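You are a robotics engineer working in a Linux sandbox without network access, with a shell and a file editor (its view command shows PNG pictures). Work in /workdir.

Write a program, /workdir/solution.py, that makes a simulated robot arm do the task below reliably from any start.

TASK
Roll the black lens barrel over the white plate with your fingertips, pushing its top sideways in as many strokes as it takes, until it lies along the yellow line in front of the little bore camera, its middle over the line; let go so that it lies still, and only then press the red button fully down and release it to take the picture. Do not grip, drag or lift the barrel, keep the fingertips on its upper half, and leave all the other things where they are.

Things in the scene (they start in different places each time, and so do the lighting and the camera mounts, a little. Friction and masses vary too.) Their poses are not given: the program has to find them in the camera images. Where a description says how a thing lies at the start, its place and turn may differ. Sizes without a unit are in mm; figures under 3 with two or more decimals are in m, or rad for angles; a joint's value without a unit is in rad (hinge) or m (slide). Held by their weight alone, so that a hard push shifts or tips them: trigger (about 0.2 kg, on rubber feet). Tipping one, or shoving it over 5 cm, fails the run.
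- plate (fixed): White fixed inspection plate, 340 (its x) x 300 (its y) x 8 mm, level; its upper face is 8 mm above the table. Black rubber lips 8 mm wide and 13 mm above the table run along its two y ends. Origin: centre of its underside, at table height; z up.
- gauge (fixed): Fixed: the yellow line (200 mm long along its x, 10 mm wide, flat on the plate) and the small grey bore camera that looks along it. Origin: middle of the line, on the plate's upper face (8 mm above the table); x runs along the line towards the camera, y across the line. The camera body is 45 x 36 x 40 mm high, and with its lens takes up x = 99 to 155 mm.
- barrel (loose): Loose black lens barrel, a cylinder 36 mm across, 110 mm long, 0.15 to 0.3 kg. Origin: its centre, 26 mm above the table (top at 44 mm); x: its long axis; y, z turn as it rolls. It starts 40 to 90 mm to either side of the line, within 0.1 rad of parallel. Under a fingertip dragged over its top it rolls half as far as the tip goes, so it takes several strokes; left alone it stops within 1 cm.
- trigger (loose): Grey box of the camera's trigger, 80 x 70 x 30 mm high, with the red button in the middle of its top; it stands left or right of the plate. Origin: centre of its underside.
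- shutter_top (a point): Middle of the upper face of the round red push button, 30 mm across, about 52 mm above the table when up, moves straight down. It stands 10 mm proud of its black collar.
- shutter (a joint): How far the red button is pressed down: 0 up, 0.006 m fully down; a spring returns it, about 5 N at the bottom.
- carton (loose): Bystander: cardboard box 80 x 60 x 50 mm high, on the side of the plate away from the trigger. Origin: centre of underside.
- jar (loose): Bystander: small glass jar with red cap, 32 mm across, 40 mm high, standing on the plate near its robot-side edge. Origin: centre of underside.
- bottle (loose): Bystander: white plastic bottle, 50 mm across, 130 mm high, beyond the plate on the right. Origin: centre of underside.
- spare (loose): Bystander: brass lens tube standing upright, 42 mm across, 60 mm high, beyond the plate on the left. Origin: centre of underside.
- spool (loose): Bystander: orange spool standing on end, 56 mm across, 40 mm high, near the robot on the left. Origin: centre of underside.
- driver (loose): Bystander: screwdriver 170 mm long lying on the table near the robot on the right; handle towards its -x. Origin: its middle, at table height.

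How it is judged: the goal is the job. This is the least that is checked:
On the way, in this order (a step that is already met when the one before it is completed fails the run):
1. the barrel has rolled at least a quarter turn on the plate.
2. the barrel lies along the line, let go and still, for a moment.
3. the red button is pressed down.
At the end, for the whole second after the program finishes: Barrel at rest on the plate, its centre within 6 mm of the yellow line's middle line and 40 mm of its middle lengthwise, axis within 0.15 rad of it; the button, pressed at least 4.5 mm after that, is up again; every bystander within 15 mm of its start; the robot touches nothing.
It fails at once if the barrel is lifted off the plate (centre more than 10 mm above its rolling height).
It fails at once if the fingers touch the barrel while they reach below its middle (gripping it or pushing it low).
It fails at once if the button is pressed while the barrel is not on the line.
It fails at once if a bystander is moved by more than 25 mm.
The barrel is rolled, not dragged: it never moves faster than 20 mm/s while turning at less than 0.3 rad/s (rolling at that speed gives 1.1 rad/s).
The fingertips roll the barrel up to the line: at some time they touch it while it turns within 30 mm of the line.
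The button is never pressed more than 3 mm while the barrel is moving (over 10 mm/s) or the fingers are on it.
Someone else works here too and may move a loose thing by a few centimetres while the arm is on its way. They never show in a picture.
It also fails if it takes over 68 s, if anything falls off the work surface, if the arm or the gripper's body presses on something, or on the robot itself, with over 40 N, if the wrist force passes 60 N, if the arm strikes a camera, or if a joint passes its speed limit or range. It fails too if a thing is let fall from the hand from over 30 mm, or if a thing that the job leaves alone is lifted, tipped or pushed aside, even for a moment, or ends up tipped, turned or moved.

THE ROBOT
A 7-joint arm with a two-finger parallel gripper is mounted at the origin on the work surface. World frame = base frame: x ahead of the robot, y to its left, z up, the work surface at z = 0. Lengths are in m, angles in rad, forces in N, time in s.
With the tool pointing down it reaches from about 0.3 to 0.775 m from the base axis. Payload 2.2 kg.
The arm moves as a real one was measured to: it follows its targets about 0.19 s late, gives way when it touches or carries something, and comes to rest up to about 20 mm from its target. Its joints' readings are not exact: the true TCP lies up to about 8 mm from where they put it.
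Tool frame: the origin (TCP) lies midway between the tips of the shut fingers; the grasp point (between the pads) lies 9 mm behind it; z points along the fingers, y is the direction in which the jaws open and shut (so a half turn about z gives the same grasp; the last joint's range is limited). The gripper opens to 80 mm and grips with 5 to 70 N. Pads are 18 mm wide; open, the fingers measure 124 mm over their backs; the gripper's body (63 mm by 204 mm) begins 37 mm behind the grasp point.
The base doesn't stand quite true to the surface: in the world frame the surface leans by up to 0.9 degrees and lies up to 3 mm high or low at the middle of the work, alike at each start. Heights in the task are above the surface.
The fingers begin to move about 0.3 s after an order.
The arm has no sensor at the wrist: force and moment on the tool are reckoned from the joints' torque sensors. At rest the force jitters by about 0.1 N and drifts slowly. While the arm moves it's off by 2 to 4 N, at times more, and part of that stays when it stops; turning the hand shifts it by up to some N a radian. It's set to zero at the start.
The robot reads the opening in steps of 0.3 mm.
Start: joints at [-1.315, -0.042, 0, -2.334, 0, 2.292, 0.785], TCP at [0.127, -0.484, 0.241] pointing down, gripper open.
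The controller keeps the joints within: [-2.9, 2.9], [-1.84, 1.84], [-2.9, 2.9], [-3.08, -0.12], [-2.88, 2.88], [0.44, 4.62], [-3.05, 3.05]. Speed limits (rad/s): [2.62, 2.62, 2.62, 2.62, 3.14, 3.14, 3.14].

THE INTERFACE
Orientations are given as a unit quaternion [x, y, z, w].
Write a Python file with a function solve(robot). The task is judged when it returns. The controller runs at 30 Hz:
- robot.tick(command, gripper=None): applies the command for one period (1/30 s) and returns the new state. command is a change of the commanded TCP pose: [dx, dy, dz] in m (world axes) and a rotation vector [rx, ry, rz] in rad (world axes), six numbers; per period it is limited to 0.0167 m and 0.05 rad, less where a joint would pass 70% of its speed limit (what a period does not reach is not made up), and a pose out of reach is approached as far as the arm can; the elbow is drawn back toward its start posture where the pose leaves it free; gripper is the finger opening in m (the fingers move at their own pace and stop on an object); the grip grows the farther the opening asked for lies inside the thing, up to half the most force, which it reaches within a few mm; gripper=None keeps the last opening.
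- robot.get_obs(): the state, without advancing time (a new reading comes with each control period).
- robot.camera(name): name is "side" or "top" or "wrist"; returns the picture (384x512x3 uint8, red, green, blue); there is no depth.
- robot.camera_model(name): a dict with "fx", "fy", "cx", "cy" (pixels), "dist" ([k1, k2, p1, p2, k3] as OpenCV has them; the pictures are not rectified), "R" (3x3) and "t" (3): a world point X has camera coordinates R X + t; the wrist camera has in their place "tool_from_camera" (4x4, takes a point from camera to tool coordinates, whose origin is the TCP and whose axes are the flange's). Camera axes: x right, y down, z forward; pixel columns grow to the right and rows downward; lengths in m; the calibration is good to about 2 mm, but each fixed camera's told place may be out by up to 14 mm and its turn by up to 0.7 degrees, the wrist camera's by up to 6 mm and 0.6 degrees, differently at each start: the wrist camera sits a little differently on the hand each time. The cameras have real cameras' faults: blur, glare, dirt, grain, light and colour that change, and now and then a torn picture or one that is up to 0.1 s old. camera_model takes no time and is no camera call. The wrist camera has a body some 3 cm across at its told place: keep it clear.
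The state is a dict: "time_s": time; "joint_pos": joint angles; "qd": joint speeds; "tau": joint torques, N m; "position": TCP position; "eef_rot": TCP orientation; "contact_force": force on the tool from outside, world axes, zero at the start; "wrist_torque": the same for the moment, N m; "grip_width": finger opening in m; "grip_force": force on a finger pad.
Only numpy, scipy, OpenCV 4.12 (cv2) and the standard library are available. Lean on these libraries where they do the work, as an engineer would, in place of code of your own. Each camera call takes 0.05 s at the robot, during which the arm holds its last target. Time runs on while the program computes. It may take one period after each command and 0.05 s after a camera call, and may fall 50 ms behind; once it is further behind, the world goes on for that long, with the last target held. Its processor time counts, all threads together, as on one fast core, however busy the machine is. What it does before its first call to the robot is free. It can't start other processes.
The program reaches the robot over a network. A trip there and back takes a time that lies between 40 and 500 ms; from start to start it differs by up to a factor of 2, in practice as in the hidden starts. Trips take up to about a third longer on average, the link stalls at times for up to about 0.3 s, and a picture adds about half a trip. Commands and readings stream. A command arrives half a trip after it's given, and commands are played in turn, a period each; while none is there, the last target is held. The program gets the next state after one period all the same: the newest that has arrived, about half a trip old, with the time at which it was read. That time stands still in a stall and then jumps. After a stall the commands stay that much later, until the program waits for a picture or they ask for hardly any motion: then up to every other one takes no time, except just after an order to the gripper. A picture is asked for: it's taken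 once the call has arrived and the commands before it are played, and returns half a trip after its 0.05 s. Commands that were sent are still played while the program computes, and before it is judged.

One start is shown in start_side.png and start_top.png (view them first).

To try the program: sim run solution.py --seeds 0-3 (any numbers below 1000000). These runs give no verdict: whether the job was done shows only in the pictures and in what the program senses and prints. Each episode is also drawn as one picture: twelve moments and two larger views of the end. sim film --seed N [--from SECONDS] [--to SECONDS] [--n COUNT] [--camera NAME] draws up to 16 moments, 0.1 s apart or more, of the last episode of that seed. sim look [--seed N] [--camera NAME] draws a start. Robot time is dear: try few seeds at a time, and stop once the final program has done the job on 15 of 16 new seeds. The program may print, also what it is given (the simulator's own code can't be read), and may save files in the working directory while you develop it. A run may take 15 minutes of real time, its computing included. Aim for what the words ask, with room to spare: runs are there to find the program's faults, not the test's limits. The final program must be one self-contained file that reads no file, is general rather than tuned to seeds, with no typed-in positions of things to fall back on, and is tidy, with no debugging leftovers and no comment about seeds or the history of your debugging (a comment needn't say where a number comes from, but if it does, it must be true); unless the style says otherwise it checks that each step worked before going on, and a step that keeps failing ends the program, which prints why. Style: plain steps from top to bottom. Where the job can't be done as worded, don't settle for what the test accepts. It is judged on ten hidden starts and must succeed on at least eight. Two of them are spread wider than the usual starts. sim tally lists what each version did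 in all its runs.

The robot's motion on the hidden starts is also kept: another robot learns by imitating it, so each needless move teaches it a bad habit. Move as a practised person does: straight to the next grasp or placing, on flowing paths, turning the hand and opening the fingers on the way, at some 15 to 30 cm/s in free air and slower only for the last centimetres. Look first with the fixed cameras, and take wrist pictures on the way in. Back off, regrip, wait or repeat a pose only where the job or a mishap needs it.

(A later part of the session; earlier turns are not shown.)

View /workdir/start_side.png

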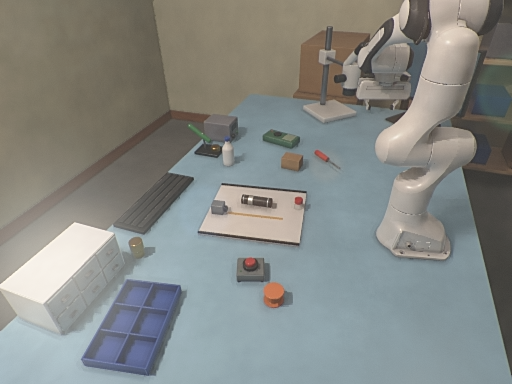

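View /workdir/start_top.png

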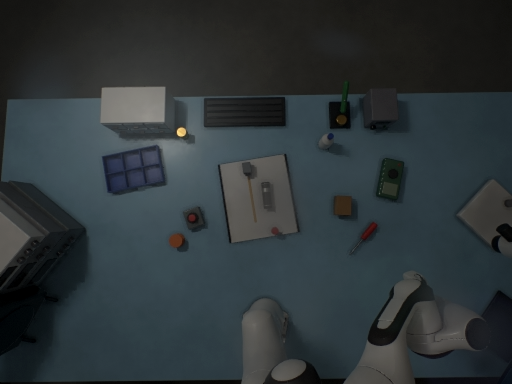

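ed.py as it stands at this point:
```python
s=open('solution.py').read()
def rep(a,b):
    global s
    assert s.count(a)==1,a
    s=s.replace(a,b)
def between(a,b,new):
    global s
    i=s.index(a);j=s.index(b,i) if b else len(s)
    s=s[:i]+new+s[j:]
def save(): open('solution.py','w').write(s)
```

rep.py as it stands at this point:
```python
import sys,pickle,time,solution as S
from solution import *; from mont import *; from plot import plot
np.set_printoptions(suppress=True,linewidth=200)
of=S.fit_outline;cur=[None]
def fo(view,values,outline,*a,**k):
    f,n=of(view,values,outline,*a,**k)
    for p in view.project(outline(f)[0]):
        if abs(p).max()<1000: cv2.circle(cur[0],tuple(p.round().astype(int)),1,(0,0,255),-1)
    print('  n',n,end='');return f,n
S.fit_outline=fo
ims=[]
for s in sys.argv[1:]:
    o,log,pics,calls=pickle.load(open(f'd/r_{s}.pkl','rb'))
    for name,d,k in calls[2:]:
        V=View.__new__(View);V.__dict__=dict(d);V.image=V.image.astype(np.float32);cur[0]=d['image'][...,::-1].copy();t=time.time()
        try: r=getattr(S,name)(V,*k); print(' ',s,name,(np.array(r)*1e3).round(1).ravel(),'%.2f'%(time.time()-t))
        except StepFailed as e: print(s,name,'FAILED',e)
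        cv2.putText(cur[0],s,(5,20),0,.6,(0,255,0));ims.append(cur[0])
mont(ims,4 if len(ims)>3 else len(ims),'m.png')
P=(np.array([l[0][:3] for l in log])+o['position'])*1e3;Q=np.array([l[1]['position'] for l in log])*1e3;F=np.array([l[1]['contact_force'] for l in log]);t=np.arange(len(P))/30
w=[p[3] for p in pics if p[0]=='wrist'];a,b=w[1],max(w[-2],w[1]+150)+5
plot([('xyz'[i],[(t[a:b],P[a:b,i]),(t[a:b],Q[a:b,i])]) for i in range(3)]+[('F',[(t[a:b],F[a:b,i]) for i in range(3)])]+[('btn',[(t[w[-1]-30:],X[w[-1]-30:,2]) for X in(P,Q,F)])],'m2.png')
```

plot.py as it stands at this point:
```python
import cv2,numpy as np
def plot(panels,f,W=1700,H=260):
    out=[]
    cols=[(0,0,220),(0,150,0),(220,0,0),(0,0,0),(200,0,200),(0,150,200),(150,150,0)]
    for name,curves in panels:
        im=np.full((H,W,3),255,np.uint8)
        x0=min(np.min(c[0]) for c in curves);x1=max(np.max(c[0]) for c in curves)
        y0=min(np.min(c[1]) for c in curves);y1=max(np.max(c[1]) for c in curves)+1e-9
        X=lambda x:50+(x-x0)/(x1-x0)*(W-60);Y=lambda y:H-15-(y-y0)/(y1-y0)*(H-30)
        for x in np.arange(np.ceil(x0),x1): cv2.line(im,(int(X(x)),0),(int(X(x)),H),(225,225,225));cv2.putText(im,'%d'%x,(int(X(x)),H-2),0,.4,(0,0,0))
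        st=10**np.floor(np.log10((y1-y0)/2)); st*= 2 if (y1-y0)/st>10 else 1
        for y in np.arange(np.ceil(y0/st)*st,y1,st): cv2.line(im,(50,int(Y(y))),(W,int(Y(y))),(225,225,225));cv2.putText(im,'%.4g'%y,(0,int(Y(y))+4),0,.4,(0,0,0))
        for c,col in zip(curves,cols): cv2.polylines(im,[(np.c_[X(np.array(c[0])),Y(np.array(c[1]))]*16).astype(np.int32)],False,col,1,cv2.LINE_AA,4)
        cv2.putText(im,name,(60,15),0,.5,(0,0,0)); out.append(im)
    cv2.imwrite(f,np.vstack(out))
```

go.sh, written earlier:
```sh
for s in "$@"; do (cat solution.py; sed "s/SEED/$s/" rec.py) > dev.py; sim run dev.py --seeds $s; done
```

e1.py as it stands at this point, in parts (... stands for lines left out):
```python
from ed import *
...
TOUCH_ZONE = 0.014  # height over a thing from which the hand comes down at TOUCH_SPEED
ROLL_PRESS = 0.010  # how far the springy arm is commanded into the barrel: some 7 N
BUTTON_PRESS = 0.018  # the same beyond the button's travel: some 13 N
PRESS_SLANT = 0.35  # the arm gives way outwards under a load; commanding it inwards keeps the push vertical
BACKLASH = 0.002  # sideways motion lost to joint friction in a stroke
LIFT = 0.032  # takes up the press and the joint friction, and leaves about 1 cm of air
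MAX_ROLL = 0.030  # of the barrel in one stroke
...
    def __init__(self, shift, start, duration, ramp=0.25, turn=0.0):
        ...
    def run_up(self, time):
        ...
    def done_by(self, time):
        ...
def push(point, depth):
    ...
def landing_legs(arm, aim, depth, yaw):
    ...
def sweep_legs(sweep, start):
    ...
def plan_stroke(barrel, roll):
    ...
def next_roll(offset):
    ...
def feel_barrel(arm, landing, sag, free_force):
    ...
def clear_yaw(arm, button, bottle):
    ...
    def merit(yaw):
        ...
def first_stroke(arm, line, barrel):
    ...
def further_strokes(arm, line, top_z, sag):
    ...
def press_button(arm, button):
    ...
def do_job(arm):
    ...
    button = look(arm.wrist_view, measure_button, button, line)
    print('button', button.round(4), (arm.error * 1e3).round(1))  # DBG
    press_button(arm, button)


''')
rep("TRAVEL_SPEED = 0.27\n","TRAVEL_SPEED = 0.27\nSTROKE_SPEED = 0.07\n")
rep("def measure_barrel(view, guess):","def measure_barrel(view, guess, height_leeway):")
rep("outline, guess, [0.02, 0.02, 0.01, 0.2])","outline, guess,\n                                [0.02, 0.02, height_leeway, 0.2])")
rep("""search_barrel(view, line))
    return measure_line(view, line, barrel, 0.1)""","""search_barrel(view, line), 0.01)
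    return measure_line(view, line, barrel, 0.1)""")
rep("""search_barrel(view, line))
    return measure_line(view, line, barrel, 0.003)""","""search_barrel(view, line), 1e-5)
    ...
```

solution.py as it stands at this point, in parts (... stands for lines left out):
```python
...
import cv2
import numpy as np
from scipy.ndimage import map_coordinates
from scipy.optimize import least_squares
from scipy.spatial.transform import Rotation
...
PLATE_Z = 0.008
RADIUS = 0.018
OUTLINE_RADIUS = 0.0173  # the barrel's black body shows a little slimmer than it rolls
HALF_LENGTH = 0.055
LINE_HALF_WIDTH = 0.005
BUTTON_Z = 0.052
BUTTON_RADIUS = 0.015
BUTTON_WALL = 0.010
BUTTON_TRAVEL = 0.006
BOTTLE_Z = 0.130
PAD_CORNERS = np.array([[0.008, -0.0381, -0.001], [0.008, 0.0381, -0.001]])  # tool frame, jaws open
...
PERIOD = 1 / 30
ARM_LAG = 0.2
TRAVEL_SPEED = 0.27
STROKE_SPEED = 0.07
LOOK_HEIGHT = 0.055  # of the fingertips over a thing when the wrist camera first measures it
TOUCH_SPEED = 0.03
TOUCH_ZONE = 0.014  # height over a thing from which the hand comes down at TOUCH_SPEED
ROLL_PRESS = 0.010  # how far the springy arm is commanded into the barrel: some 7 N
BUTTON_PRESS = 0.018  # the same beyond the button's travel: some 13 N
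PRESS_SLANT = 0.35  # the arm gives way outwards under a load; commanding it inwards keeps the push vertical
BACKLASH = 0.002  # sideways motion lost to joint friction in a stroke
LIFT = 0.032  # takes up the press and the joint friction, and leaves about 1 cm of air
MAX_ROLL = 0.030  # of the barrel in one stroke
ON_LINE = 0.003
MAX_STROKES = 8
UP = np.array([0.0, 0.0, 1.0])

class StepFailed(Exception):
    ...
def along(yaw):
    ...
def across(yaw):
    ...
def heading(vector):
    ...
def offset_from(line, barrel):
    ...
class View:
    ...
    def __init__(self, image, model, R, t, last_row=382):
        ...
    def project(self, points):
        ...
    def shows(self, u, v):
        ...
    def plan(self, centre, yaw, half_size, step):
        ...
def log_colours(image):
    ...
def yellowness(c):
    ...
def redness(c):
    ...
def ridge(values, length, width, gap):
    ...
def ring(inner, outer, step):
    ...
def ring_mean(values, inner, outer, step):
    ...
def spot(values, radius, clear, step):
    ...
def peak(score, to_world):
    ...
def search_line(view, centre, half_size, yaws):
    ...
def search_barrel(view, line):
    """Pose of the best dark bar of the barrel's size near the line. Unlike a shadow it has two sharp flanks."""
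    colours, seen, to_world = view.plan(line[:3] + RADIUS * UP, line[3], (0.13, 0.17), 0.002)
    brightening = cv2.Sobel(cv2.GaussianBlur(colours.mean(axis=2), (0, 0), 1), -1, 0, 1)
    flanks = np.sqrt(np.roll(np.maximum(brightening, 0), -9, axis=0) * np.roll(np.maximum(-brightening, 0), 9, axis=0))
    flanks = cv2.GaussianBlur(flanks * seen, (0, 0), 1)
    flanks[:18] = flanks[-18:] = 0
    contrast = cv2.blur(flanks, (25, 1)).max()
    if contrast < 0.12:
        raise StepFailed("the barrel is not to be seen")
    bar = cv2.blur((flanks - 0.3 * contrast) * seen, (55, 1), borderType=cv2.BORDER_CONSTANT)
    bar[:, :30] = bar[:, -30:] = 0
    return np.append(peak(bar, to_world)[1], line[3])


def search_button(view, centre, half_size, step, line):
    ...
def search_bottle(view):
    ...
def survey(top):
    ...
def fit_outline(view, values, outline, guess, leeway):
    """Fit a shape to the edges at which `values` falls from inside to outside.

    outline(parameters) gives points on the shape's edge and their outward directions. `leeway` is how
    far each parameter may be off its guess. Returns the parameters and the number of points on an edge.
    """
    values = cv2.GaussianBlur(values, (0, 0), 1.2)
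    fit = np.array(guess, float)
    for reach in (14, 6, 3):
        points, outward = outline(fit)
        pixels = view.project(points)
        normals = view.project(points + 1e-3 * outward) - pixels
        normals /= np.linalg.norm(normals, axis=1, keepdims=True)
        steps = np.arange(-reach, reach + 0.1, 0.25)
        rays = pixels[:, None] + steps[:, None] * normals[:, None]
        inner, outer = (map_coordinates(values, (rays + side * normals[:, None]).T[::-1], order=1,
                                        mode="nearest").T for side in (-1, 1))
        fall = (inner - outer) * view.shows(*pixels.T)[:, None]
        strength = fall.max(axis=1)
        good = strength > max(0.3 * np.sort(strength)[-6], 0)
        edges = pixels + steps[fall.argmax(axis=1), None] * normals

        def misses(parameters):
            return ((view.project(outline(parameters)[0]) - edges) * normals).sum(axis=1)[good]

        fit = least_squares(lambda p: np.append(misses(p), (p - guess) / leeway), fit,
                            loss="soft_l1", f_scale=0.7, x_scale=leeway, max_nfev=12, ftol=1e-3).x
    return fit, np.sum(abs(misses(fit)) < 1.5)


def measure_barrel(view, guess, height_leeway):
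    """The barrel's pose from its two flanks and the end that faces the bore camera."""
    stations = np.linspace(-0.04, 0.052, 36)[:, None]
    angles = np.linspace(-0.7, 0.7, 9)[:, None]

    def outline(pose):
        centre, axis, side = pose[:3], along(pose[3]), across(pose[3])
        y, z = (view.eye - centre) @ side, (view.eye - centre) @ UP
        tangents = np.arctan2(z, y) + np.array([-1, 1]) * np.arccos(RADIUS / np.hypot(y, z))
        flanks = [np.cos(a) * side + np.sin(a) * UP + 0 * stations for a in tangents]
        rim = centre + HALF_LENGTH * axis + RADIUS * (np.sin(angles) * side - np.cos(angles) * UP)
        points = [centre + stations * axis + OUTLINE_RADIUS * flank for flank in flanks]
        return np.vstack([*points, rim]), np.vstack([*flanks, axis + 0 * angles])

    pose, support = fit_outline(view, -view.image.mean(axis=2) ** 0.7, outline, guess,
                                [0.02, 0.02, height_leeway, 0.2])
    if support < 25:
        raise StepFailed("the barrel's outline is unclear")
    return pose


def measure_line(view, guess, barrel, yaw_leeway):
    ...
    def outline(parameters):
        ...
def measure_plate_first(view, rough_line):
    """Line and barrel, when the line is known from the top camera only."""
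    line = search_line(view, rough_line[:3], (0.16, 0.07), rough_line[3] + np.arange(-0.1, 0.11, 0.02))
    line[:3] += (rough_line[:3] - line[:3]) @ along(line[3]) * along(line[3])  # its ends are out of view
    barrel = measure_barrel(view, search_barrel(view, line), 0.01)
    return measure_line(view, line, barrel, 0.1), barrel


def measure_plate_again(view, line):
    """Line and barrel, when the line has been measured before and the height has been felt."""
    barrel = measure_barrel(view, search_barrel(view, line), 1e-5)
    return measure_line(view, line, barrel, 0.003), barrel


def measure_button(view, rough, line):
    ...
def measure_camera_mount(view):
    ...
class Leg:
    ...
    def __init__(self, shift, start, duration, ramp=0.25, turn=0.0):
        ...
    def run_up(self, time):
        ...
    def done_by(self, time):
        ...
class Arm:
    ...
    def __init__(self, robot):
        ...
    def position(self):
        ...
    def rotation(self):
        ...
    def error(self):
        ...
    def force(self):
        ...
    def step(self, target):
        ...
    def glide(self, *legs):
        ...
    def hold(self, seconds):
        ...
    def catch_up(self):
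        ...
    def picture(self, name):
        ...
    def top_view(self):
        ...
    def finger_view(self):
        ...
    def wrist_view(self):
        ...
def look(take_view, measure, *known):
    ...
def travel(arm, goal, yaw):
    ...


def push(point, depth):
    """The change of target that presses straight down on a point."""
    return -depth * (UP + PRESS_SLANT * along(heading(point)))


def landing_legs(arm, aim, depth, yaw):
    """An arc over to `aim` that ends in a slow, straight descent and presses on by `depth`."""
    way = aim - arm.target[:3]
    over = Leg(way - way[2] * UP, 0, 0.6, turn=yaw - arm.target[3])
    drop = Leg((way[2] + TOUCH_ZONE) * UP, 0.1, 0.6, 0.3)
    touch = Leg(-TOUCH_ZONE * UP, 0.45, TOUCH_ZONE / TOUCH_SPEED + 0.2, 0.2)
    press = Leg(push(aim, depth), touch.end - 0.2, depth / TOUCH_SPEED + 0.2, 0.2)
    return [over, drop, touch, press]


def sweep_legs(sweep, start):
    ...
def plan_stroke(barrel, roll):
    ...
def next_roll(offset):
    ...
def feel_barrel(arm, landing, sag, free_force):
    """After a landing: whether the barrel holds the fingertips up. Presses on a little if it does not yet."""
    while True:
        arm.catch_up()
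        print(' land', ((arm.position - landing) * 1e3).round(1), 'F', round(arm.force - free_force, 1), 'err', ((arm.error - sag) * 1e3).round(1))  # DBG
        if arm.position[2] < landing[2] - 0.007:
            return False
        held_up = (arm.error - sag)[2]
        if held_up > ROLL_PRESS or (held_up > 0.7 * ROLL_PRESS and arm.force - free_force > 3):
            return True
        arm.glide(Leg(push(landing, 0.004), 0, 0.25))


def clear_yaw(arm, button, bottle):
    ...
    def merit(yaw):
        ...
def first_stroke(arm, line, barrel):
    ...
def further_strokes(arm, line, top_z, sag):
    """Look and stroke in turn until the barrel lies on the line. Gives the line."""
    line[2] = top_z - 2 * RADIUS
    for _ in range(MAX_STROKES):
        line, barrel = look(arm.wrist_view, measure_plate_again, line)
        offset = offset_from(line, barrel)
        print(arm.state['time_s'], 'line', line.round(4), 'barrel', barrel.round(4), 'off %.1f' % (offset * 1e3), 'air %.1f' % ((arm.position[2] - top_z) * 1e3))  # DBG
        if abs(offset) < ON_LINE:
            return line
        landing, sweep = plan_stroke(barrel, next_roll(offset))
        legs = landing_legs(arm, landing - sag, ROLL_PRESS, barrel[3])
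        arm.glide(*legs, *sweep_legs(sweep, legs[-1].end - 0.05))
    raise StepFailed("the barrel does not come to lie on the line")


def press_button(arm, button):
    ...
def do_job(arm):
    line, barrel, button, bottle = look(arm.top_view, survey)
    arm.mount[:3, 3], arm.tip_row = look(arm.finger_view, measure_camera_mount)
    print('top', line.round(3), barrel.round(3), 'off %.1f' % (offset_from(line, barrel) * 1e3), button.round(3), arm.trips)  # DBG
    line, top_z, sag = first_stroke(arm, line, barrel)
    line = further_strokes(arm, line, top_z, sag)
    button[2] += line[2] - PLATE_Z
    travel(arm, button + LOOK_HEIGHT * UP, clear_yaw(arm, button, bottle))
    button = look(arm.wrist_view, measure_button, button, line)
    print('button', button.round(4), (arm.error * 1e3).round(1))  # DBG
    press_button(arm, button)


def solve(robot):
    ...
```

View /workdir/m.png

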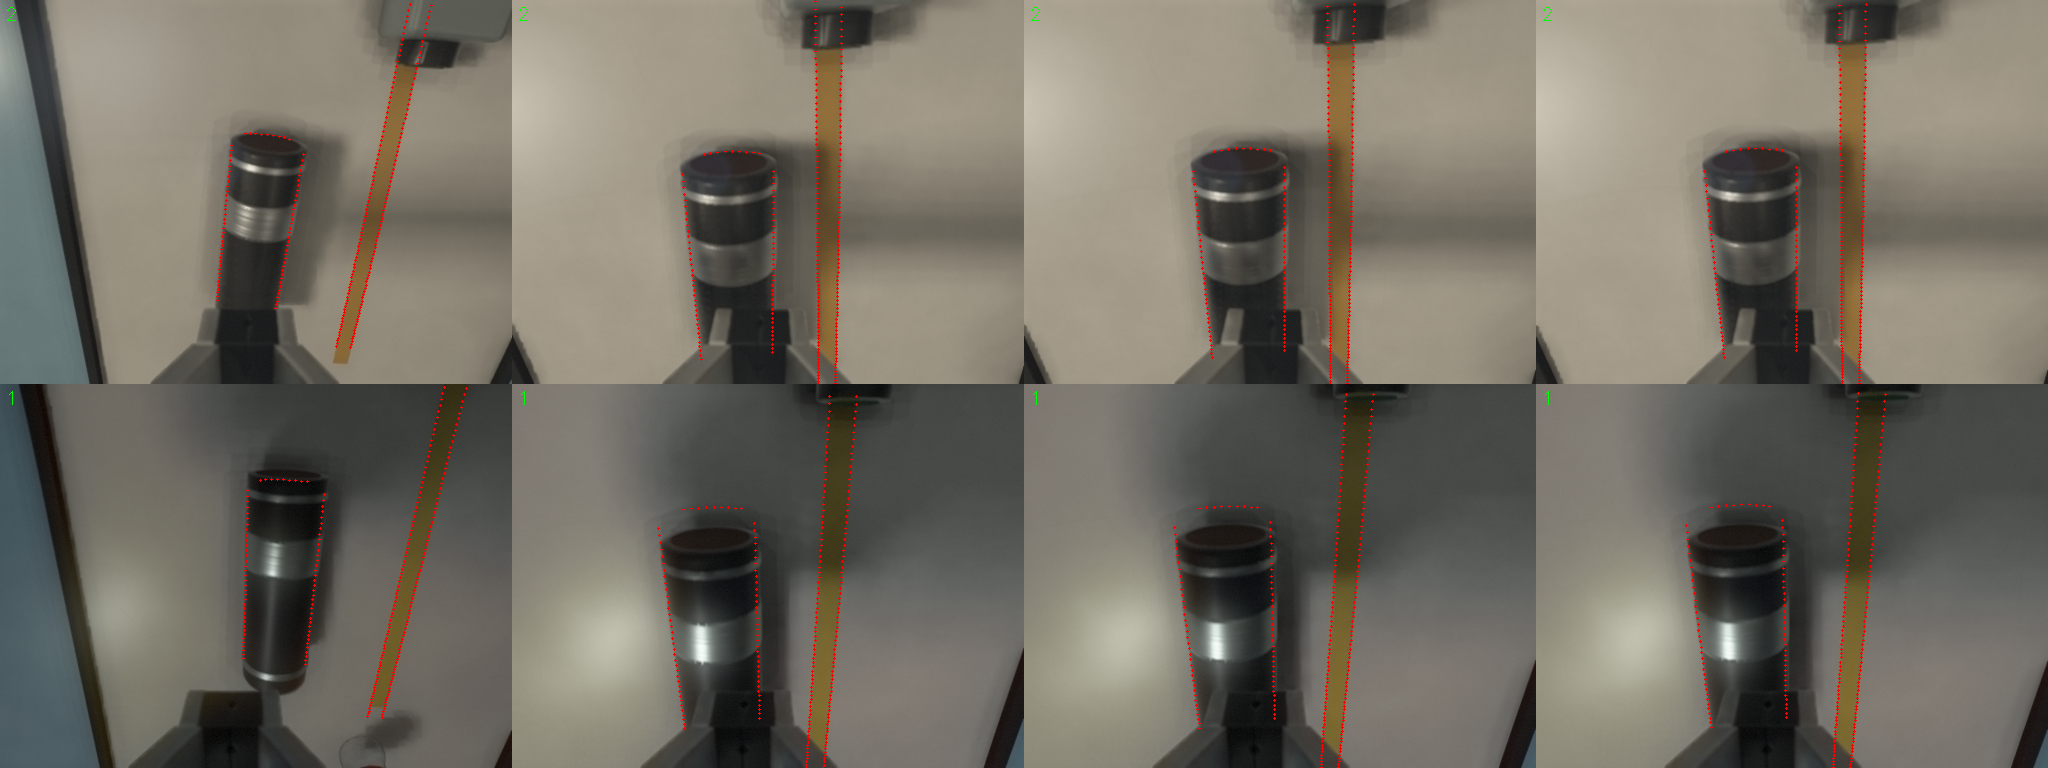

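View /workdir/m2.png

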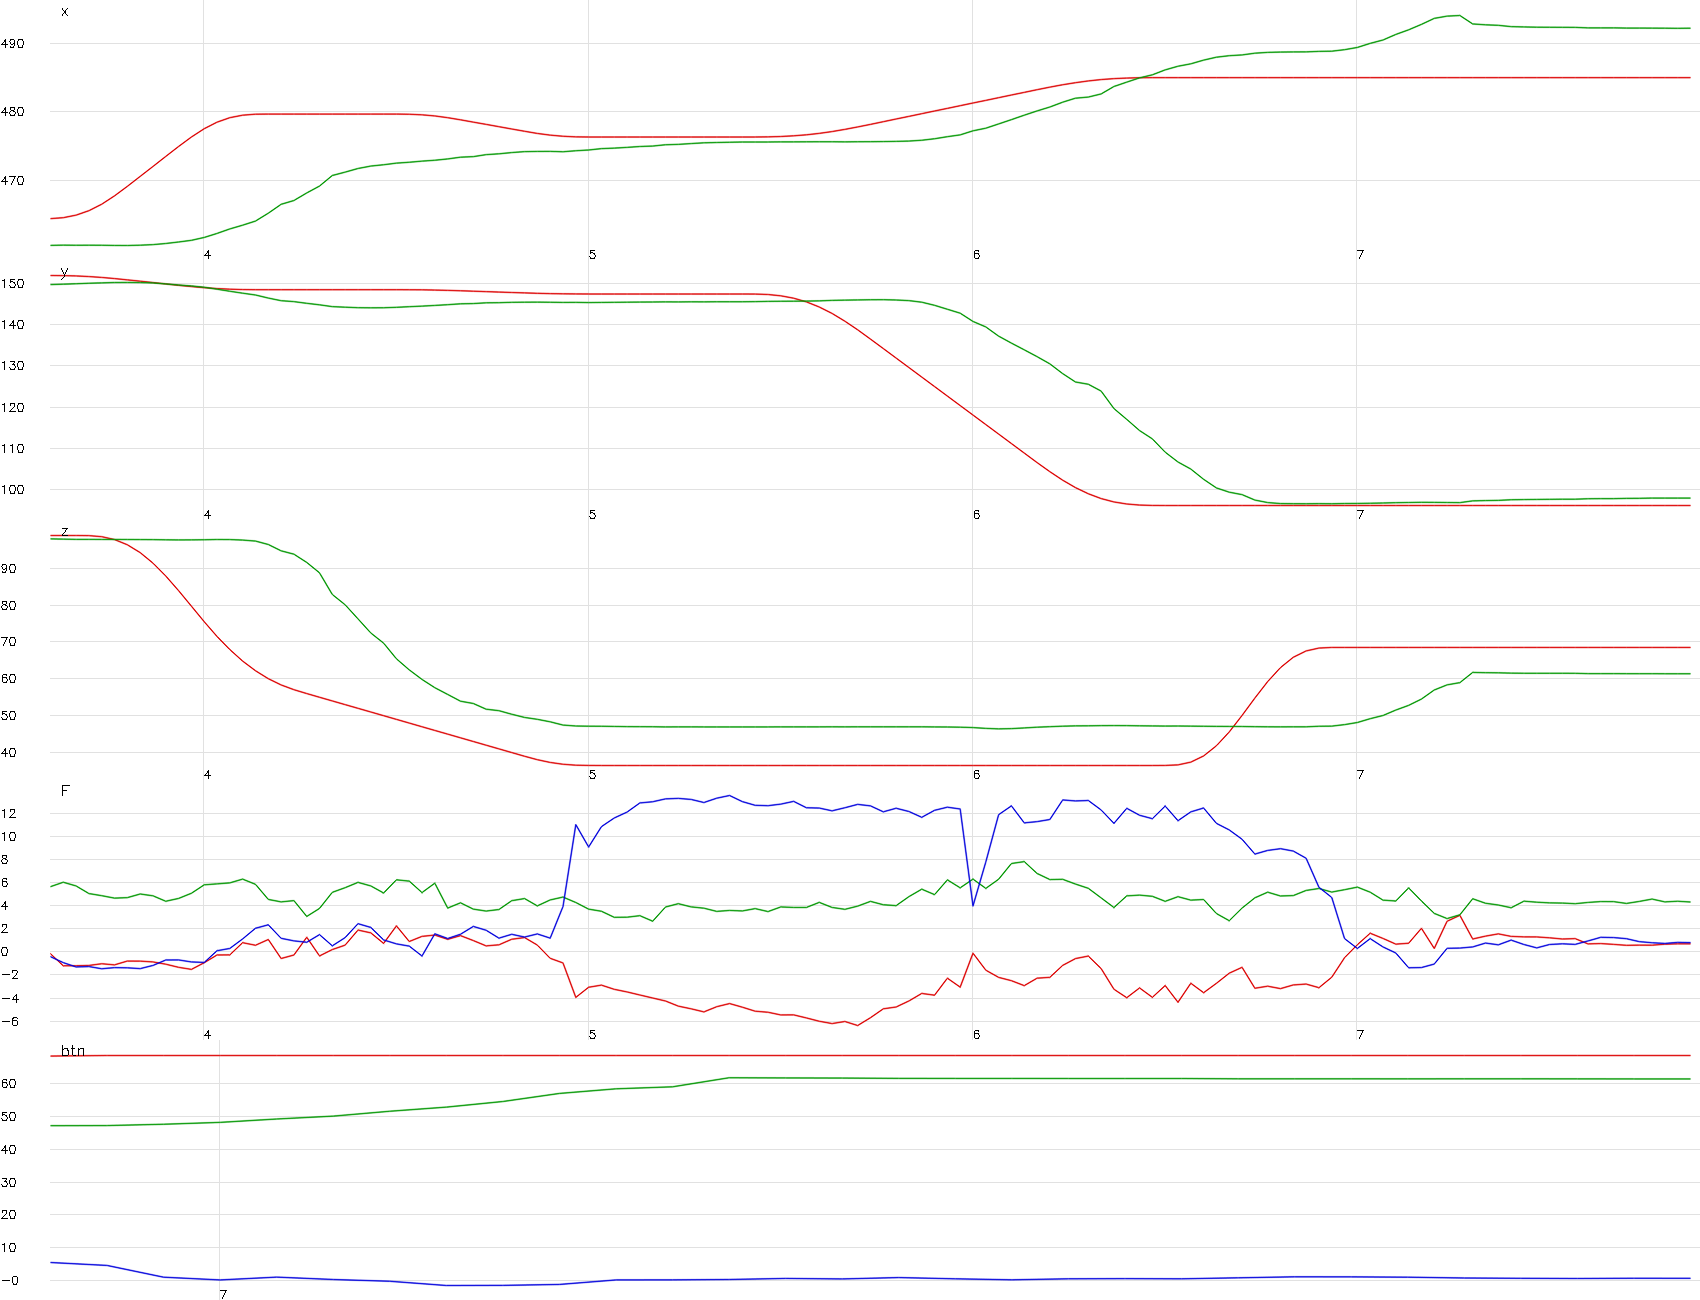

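```bash
cd /workdir; cat > e3.py <<'E'
from ed import *
rep("def measure_barrel(view, guess, height_leeway):","def measure_barrel(view, guess):")
rep("-view.image.mean(axis=2) ** 0.7, outline, guess,\n                                [0.02, 0.02, height_leeway, 0.2])","-np.sqrt(view.image.mean(axis=2)), outline, guess, [0.02, 0.02, 0.01, 0.2])")
rep("line), 0.01)","line))");rep("line), 1e-5)","line))")
rep(" and the height has been felt","")
rep("(14, 6, 3)","(20, 8, 3)");rep("max(0.3 * np.sort","max(0.2 * np.sort")
rep("(flanks - 0.3 * contrast)","(flanks - 0.35 * contrast)")
rep("support < 25","support < 20")
rep("ROLL_PRESS = 0.010  # how far the springy arm is commanded into the barrel: some 7 N","ROLL_PRESS = 0.008  # how far the springy arm is commanded into the barrel: some 8 N")
rep("PRESS_SLANT = 0.35  # the arm gives way outwards under a load; commanding it inwards keeps the push vertical\n","")
between("def push(","def landing_legs",'''def push(point, depth, slack=0.0):
    """The change of target that presses straight down on a point.

    Under a load the arm gives way outwards, and by a further `slack` once its joints stop descending.
    The target moves inwards by as much, so that the fingertips do not shove what they press.
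    """
    return -depth * UP - (0.35 * depth + slack) * along(heading(point))


''')
rep("Leg(push(aim, depth),","Leg(push(aim, depth, RADIAL_SLACK),")
rep("BACKLASH = 0.002","RADIAL_SLACK = 0.0045  # joint friction holds the descending hand this much nearer the base\nBACKLASH = 0.002")
rep("held_up > ROLL_PRESS or (held_up > 0.7 * ROLL_PRESS and arm.force - free_force > 3)","held_up > 0.010 or (held_up > 0.006 and arm.force - free_force > 4.5)")
rep("    line[2] = top_z - 2 * RADIUS\n","")
rep("        legs = landing_legs(arm, landing - sag","        landing[2] = top_z\n        legs = landing_legs(arm, landing - sag")
rep("button[2] += line[2] - PLATE_Z","button[2] += top_z - 2 * RADIUS - PLATE_Z")
save()
E
python3 e3.py; python3 rep.py 2 1;  bash go.sh 0 9 1; python3 rep.py 0 9 1
```

View /workdir/m.png

View /workdir/m2.png

```text
  n 59  n 115  2 measure_plate_first [ 562.  -122.4    9.5 -235.2  566.9  -53.1   27.5 -278.5] 0.10
  n 42  n 96  2 measure_plate_again [ 562.8 -119.9   13.  -226.9  562.7  -74.4   31.  -284.6] 0.07
  n 43  n 96  2 measure_plate_again [ 562.7 -120.2   12.8 -228.   563.2  -74.8   30.8 -285.5] 0.08
  n 41  n 97  2 measure_plate_again [ 562.8 -120.1   12.5 -227.8  563.1  -74.6   30.5 -284. ] 0.08
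  n 68  n 136  1 measure_plate_first [487.3  59.5   9.5 150.4 473.  133.3  27.5 172. ] 0.08
  n 45  n 102  1 measure_plate_again [488.5  61.8  11.7 156.7 485.5 110.8  29.7 169.9] 0.06
  n 46  n 103  1 measure_plate_again [488.6  61.1  11.6 156.5 486.3 110.4  29.6 167. ] 0.09
  n 47  n 102  1 measure_plate_again [488.6  61.   11.7 156.3 486.4 110.3  29.7 166.1] 0.08
seed 0: ran (21.63 s)
  peaks (forces smoothed over 0.04 s; joint_speed as a share of its limit): {'wrist_N': 16.41, 'joint_speed': 0.25}
  printed:
    top [ 0.478  0.041  0.008 -0.24 ] [ 0.493  0.108  0.026 -0.24 ] off 68.0 [0.434 0.328 0.052] [0.061133333333333324, 0.11106666666666669]
    4.075 line [ 0.4767  0.0357  0.0072 -0.2597] barrel [ 0.4895  0.1009  0.0252 -0.3292] off 66.4 sag [-4.3 -2.2 -0.9]
     land [-0.4  2.8  3.9] F 11.4 err [ 6.7  4.4 11.9]
    7.7583 line [ 0.4769  0.0362  0.0116 -0.2548] barrel [ 0.4893  0.0793  0.0296 -0.3334] off 44.9 air 14.6
    11.15 line [ 0.4768  0.0361  0.0073 -0.2511] barrel [ 0.4831  0.0612  0.0253 -0.3344] off 25.8 air 18.7
    14.575 line [ 0.477   0.0368  0.0104 -0.2523] barrel [ 0.4774  0.0366  0.0284 -0.3331] off -0.2 air 18.9
    button [0.4314 0.3232 0.055 ] [-2.1 -1.8 -1.6]
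     press [-3.7 -2.7 -5.4] F 17.8 err [ 4.5  3.2 17.1]
seed 0 drawn, picture: /workdir/pics/film_6_0.png
1 run
seed 9: ran (21.89 s)
  peaks (forces smoothed over 0.04 s; joint_speed as a share of its limit): {'wrist_N': 13.46, 'joint_speed': 0.22}
  printed:
    top [0.544 0.086 0.008 0.12 ] [0.533 0.008 0.026 0.12 ] off -76.0 [0.434 0.268 0.052] [0.10553333333333333, 0.1556]
    4.125 line [0.5444 0.0761 0.0071 0.0953] barrel [ 0.53   -0.0025  0.0251  0.0134] off -76.8 sag [-4.4 -0.9 -1.1]
     land [-0.7 -2.5  4.2] F 13.0 err [ 6.6 -2.7 12.2]
    8.0667 line [0.5442 0.0778 0.0084 0.0937] barrel [ 0.5305  0.0281  0.0264 -0.0137] off -48.1 air 14.0
    11.5417 line [0.5443 0.0771 0.0089 0.0874] barrel [0.5229 0.0512 0.0269 0.0078] off -23.9 air 18.9
    15.05 line [0.5444 0.0762 0.0079 0.0839] barrel [ 0.5213  0.0747  0.0259 -0.0012] off 0.5 air 19.0
    button [0.423  0.2629 0.0552] [ 4.   4.  -5.9]
     press [-7.2 -6.  -5.8] F 14.0 err [ 7.8  4.8 12.3]
seed 9 drawn, picture: /workdir/pics/film_7_9.png
1 run
seed 1: ran (32.1 s)
  peaks (forces smoothed over 0.04 s; joint_speed as a share of its limit): {'wrist_N': 15.59, 'joint_speed': 0.27}
  printed:
    top [0.484 0.085 0.008 0.2  ] [0.462 0.154 0.026 0.2  ] off 72.0 [ 0.41  -0.384  0.052] [0.0722, 0.13893333333333335]
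    4.2833 line [0.4873 0.0597 0.0099 0.1508] barrel [0.4625 0.1315 0.0279 0.178 ] off 74.7 sag [-3.9 -2.3 -0.8]
     land [-1.1 -0.1  1.1] F 13.0 err [5.8 2.1 9.1]
    8.15 line [0.4871 0.0607 0.0108 0.1573] barrel [0.4843 0.1101 0.0288 0.1747] off 49.3 air 17.6
    11.5917 line [0.4872 0.0602 0.002  0.1597] barrel [0.5466 0.0832 0.02   0.1653] off 13.3 air 18.7
    14.7 line [0.4869 0.0619 0.0118 0.1588] barrel [0.5378 0.0809 0.0298 0.1613] off 10.7 air 18.6
    18.325 line [0.4872 0.0605 0.0225 0.1598] barrel [0.5206 0.0551 0.0405 0.2314] off -10.7 air 17.6
    21.375 line [0.4871 0.0609 0.0102 0.1602] barrel [0.5009 0.075  0.0282 0.1237] off 11.7 air 18.3
    24.4167 line [0.4871 0.0607 0.0115 0.1609] barrel [0.4921 0.0607 0.0295 0.1418] off -0.8 air 18.6
    button [ 0.4199 -0.4137  0.055 ] [-1.1  1.1 -1.5]
     press [-3.   3.7 -5.2] F 17.5 err [ 5.1 -4.3 17.3]
seed 1 drawn, picture: /workdir/pics/film_8_1.png
1 run
  n 57  n 138  0 measure_plate_first [ 476.7   35.7    7.2 -259.7  489.5  100.9   25.2 -329.2] 0.07
  n 45  n 103  0 measure_plate_again [ 476.9   36.2   11.6 -254.8  489.3   79.3   29.6 -333.4] 0.06
  n 35  n 89  0 measure_plate_again [ 476.8   36.1    7.3 -251.1  483.1   61.2   25.3 -334.4] 0.06
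  n 43  n 42  0 measure_plate_again [ 477.    36.8   10.4 -252.3  477.4   36.6   28.4 -333.1] 0.06
  n 41  0 measure_button [431.4 323.2  55. ] 0.03
  n 52  n 134  9 measure_plate_first [544.4  76.1   7.1  95.3 530.   -2.5  25.1  13.4] 0.08
  n 27  n 104  9 measure_plate_again [544.2  77.8   8.4  93.7 530.5  28.1  26.4 -13.7] 0.06
  n 32  n 102  9 measure_plate_again [544.3  77.1   8.9  87.4 522.9  51.2  26.9   7.8] 0.06
  n 32  n 44  9 measure_plate_again [544.4  76.2   7.9  83.9 521.3  74.7  25.9  -1.2] 0.06
  n 20  9 measure_button [423.  262.9  55.2] 0.03
  n 70  n 136  1 measure_plate_first [487.3  59.7   9.9 150.8 462.5 131.5  27.9 178. ] 0.06
  n 54  n 108  1 measure_plate_again [487.1  60.7  10.8 157.3 484.3 110.1  28.8 174.7] 0.06
  n 50  n 112  1 measure_plate_again [487.2  60.2   2.  159.7 546.6  83.2  20.  165.3] 0.07
  n 29  n 33  1 measure_plate_again [486.9  61.9  11.8 158.8 537.8  80.9  29.8 161.3] 0.06
  n 191 measure_plate_again FAILED the barrel's outline is unclear
  n 20  n 23  1 measure_plate_again [487.2  60.5  22.5 159.8 520.6  55.1  40.5 231.4] 0.06
  n 29  n 41  1 measure_plate_again [487.1  60.9  10.2 160.2 500.9  75.   28.2 123.7] 0.06
  n 41  n 42  1 measure_plate_again [487.1  60.7  11.5 160.9 492.1  60.7  29.5 141.8] 0.05
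  n 44  1 measure_button [ 419.9 -413.7   55. ] 0.02
```

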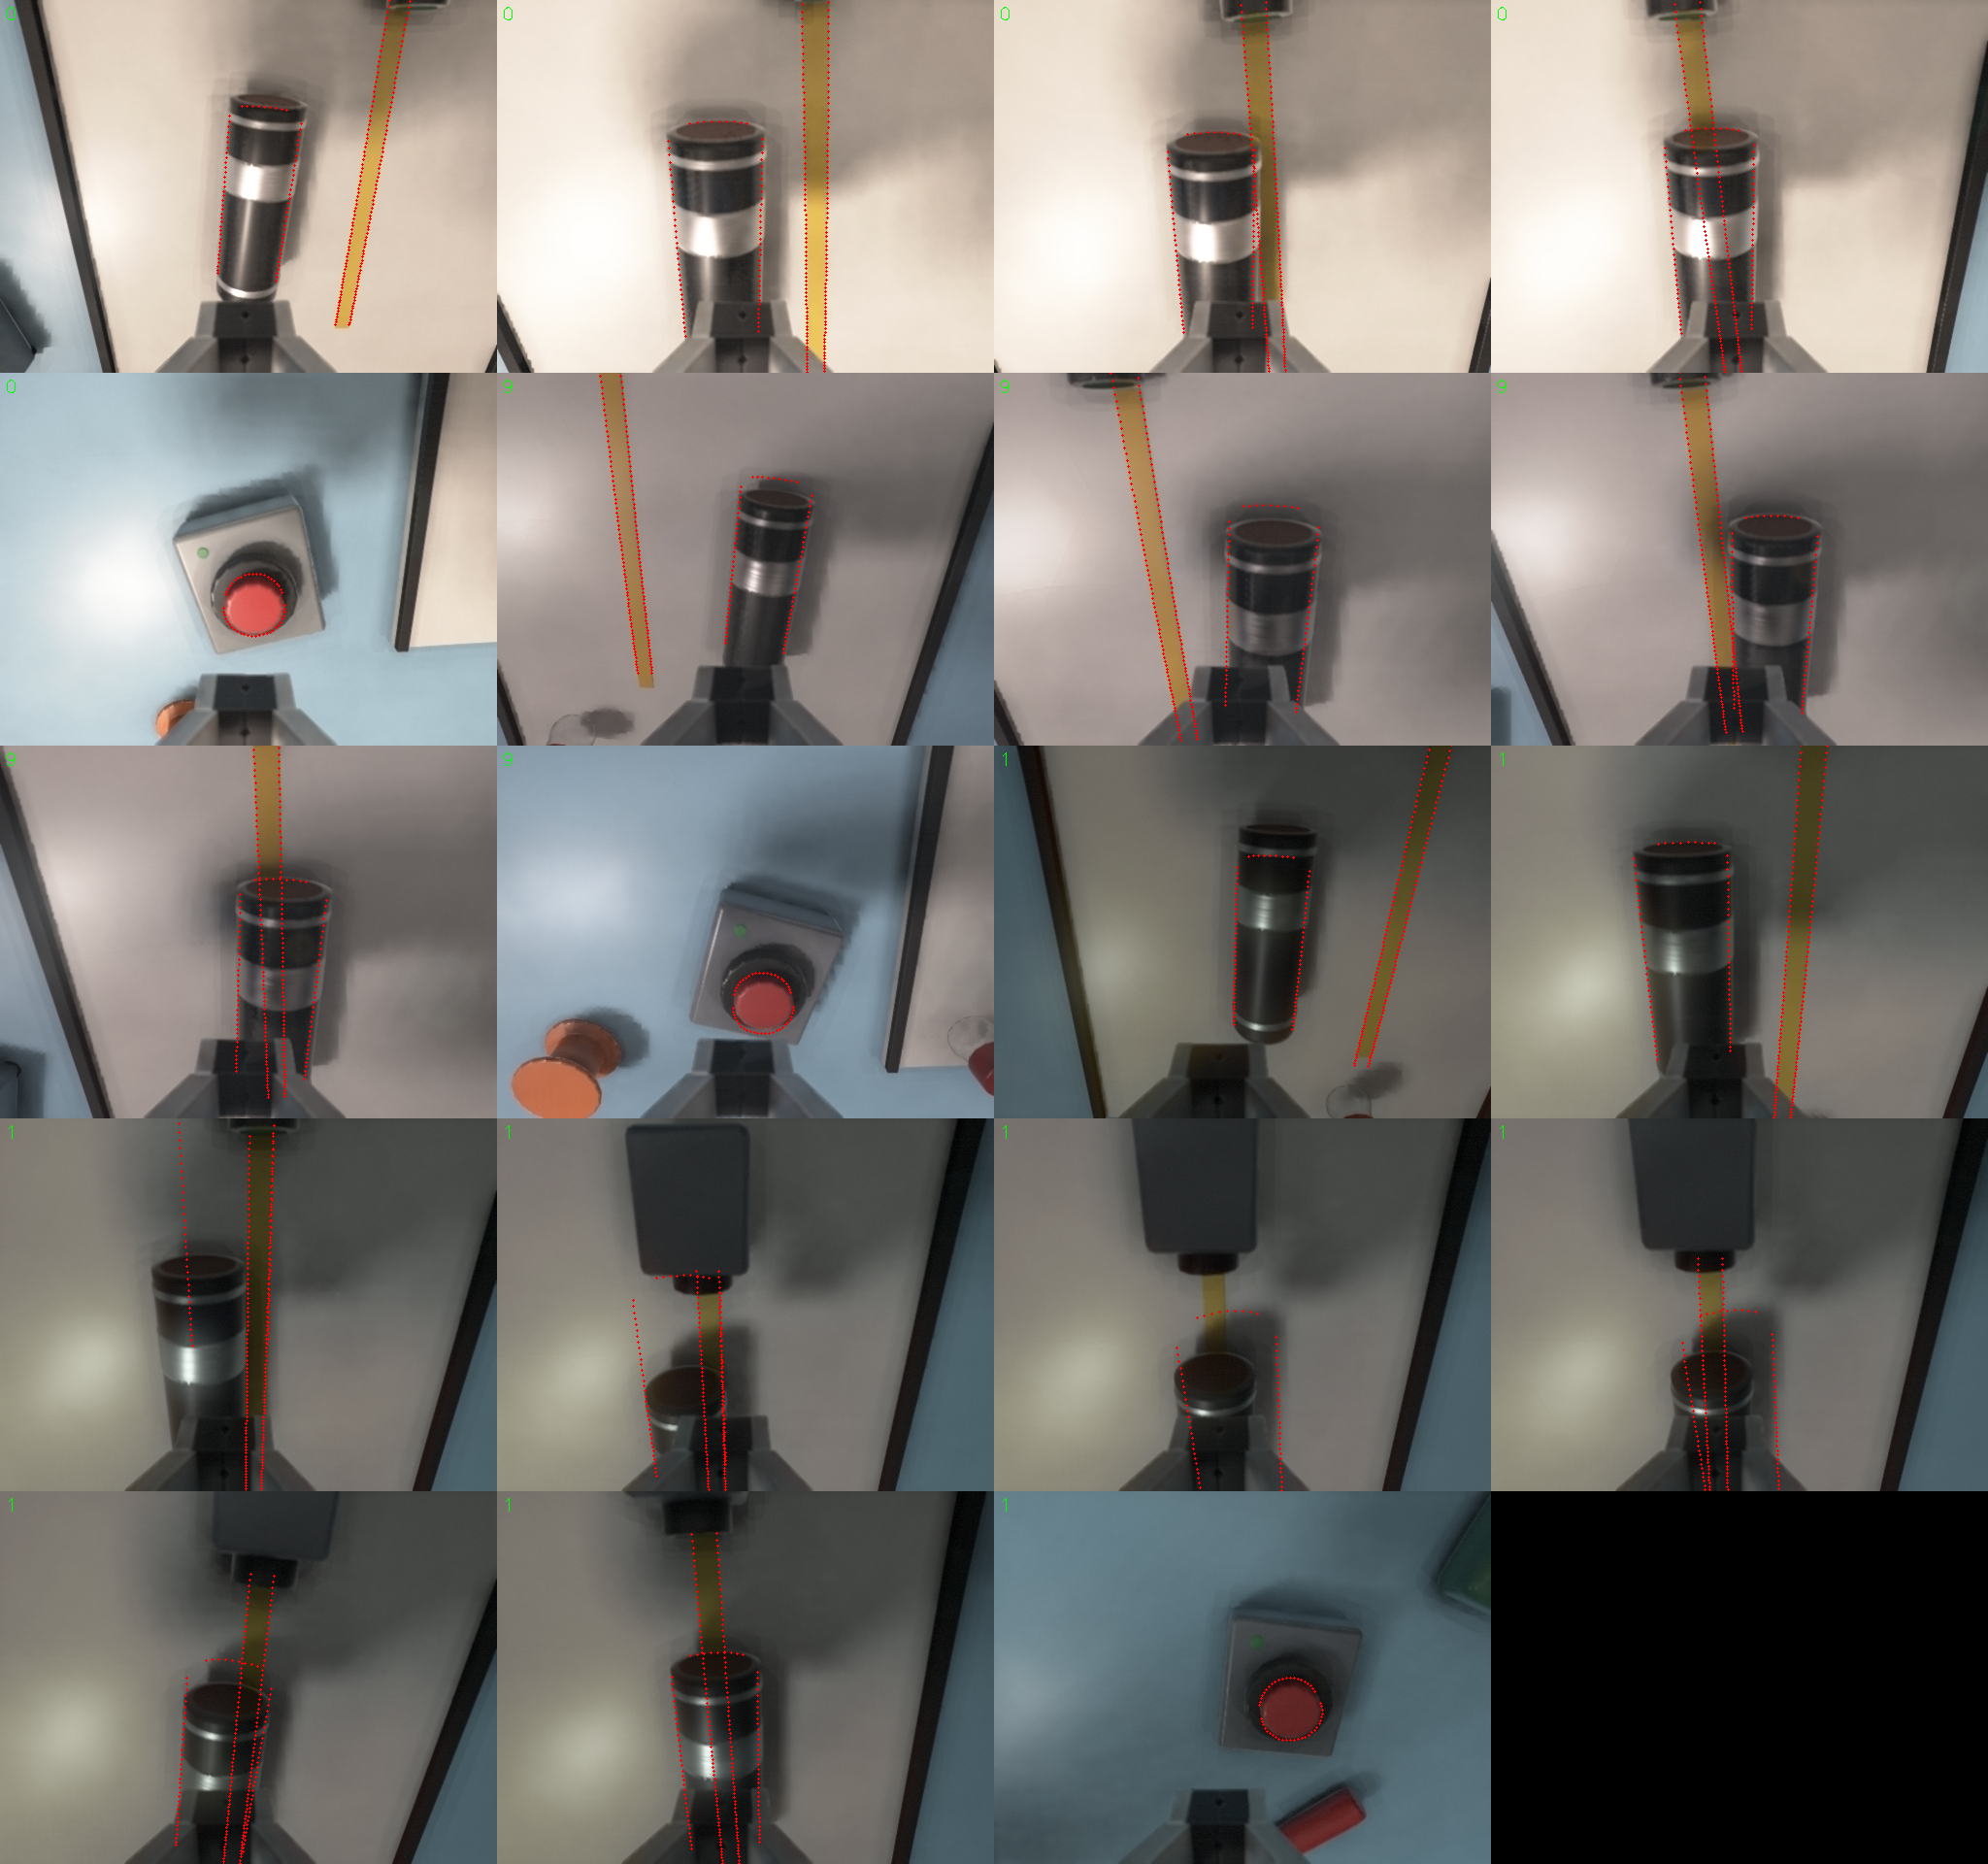

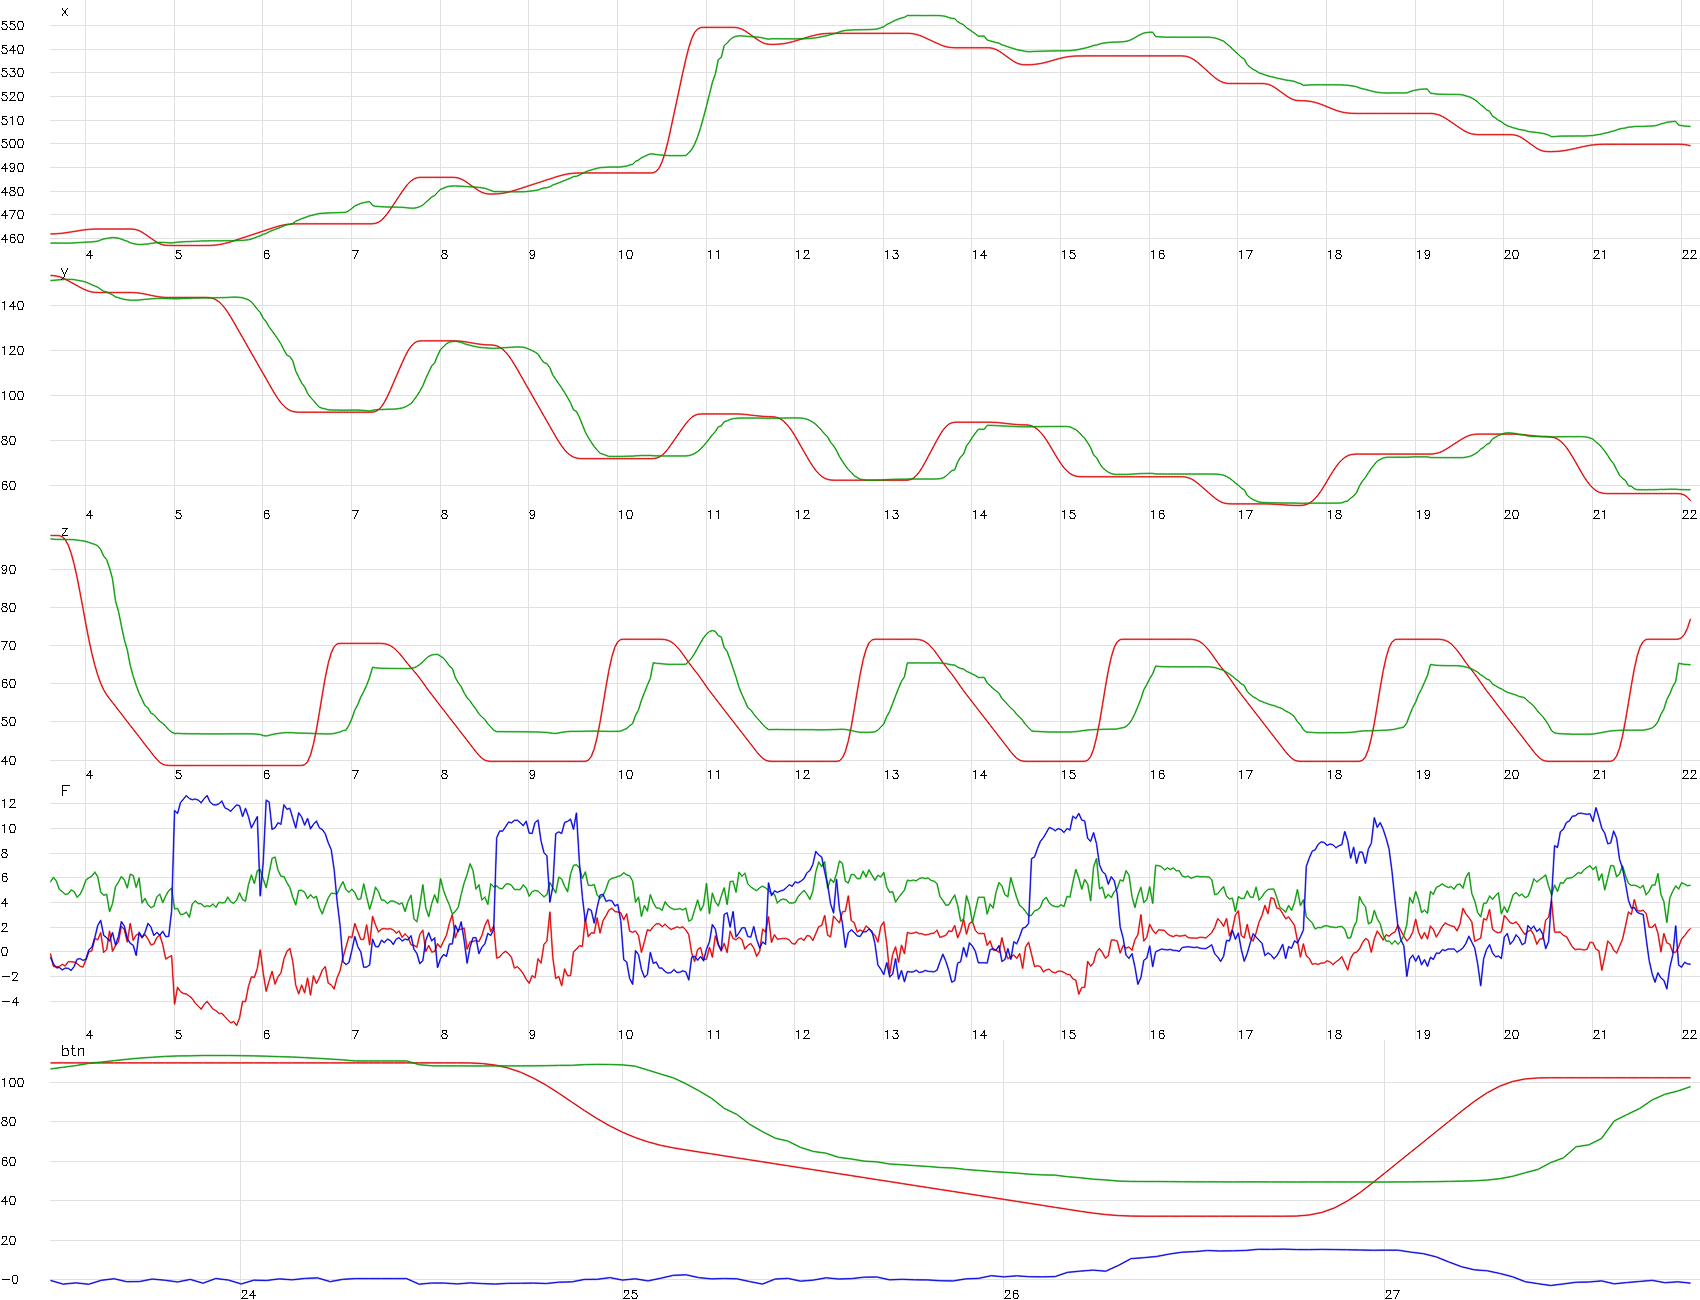

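```bash
cd /workdir; cat > t7.py <<'E'
from solution import *;import pickle;from plot import plot
cs=[]
for s,i,p in((0,3,[489.3,79.3,29.2,-333.4]),(0,5,[477.4,36.6,29.2,-333.1]),(9,4,[522.9,51.2,29.3,7.8]),(1,3,[484.3,110.1,29,174.7]),(2,2,[566.9,-53.1,29.9,-278.5]),(2,4,[563.2,-74.8,29.9,-285.5])):
    d=pickle.load(open(f'd/r_{s}.pkl','rb'))[3][i][1];V=View.__new__(View);V.__dict__=d;p=np.array(p)/1e3
    x=np.linspace(-.03,.07,401);px=V.project(p[:3]+.0175*UP+x[:,None]*along(p[3]))
    cs.append((x*200,np.log(12+map_coordinates(V.image[...,0].astype(float),px.T[::-1],order=1))))
plot([('x/5mm',cs)],'m.png',H=500)
E
python3 t7.py
```

View /workdir/m.png

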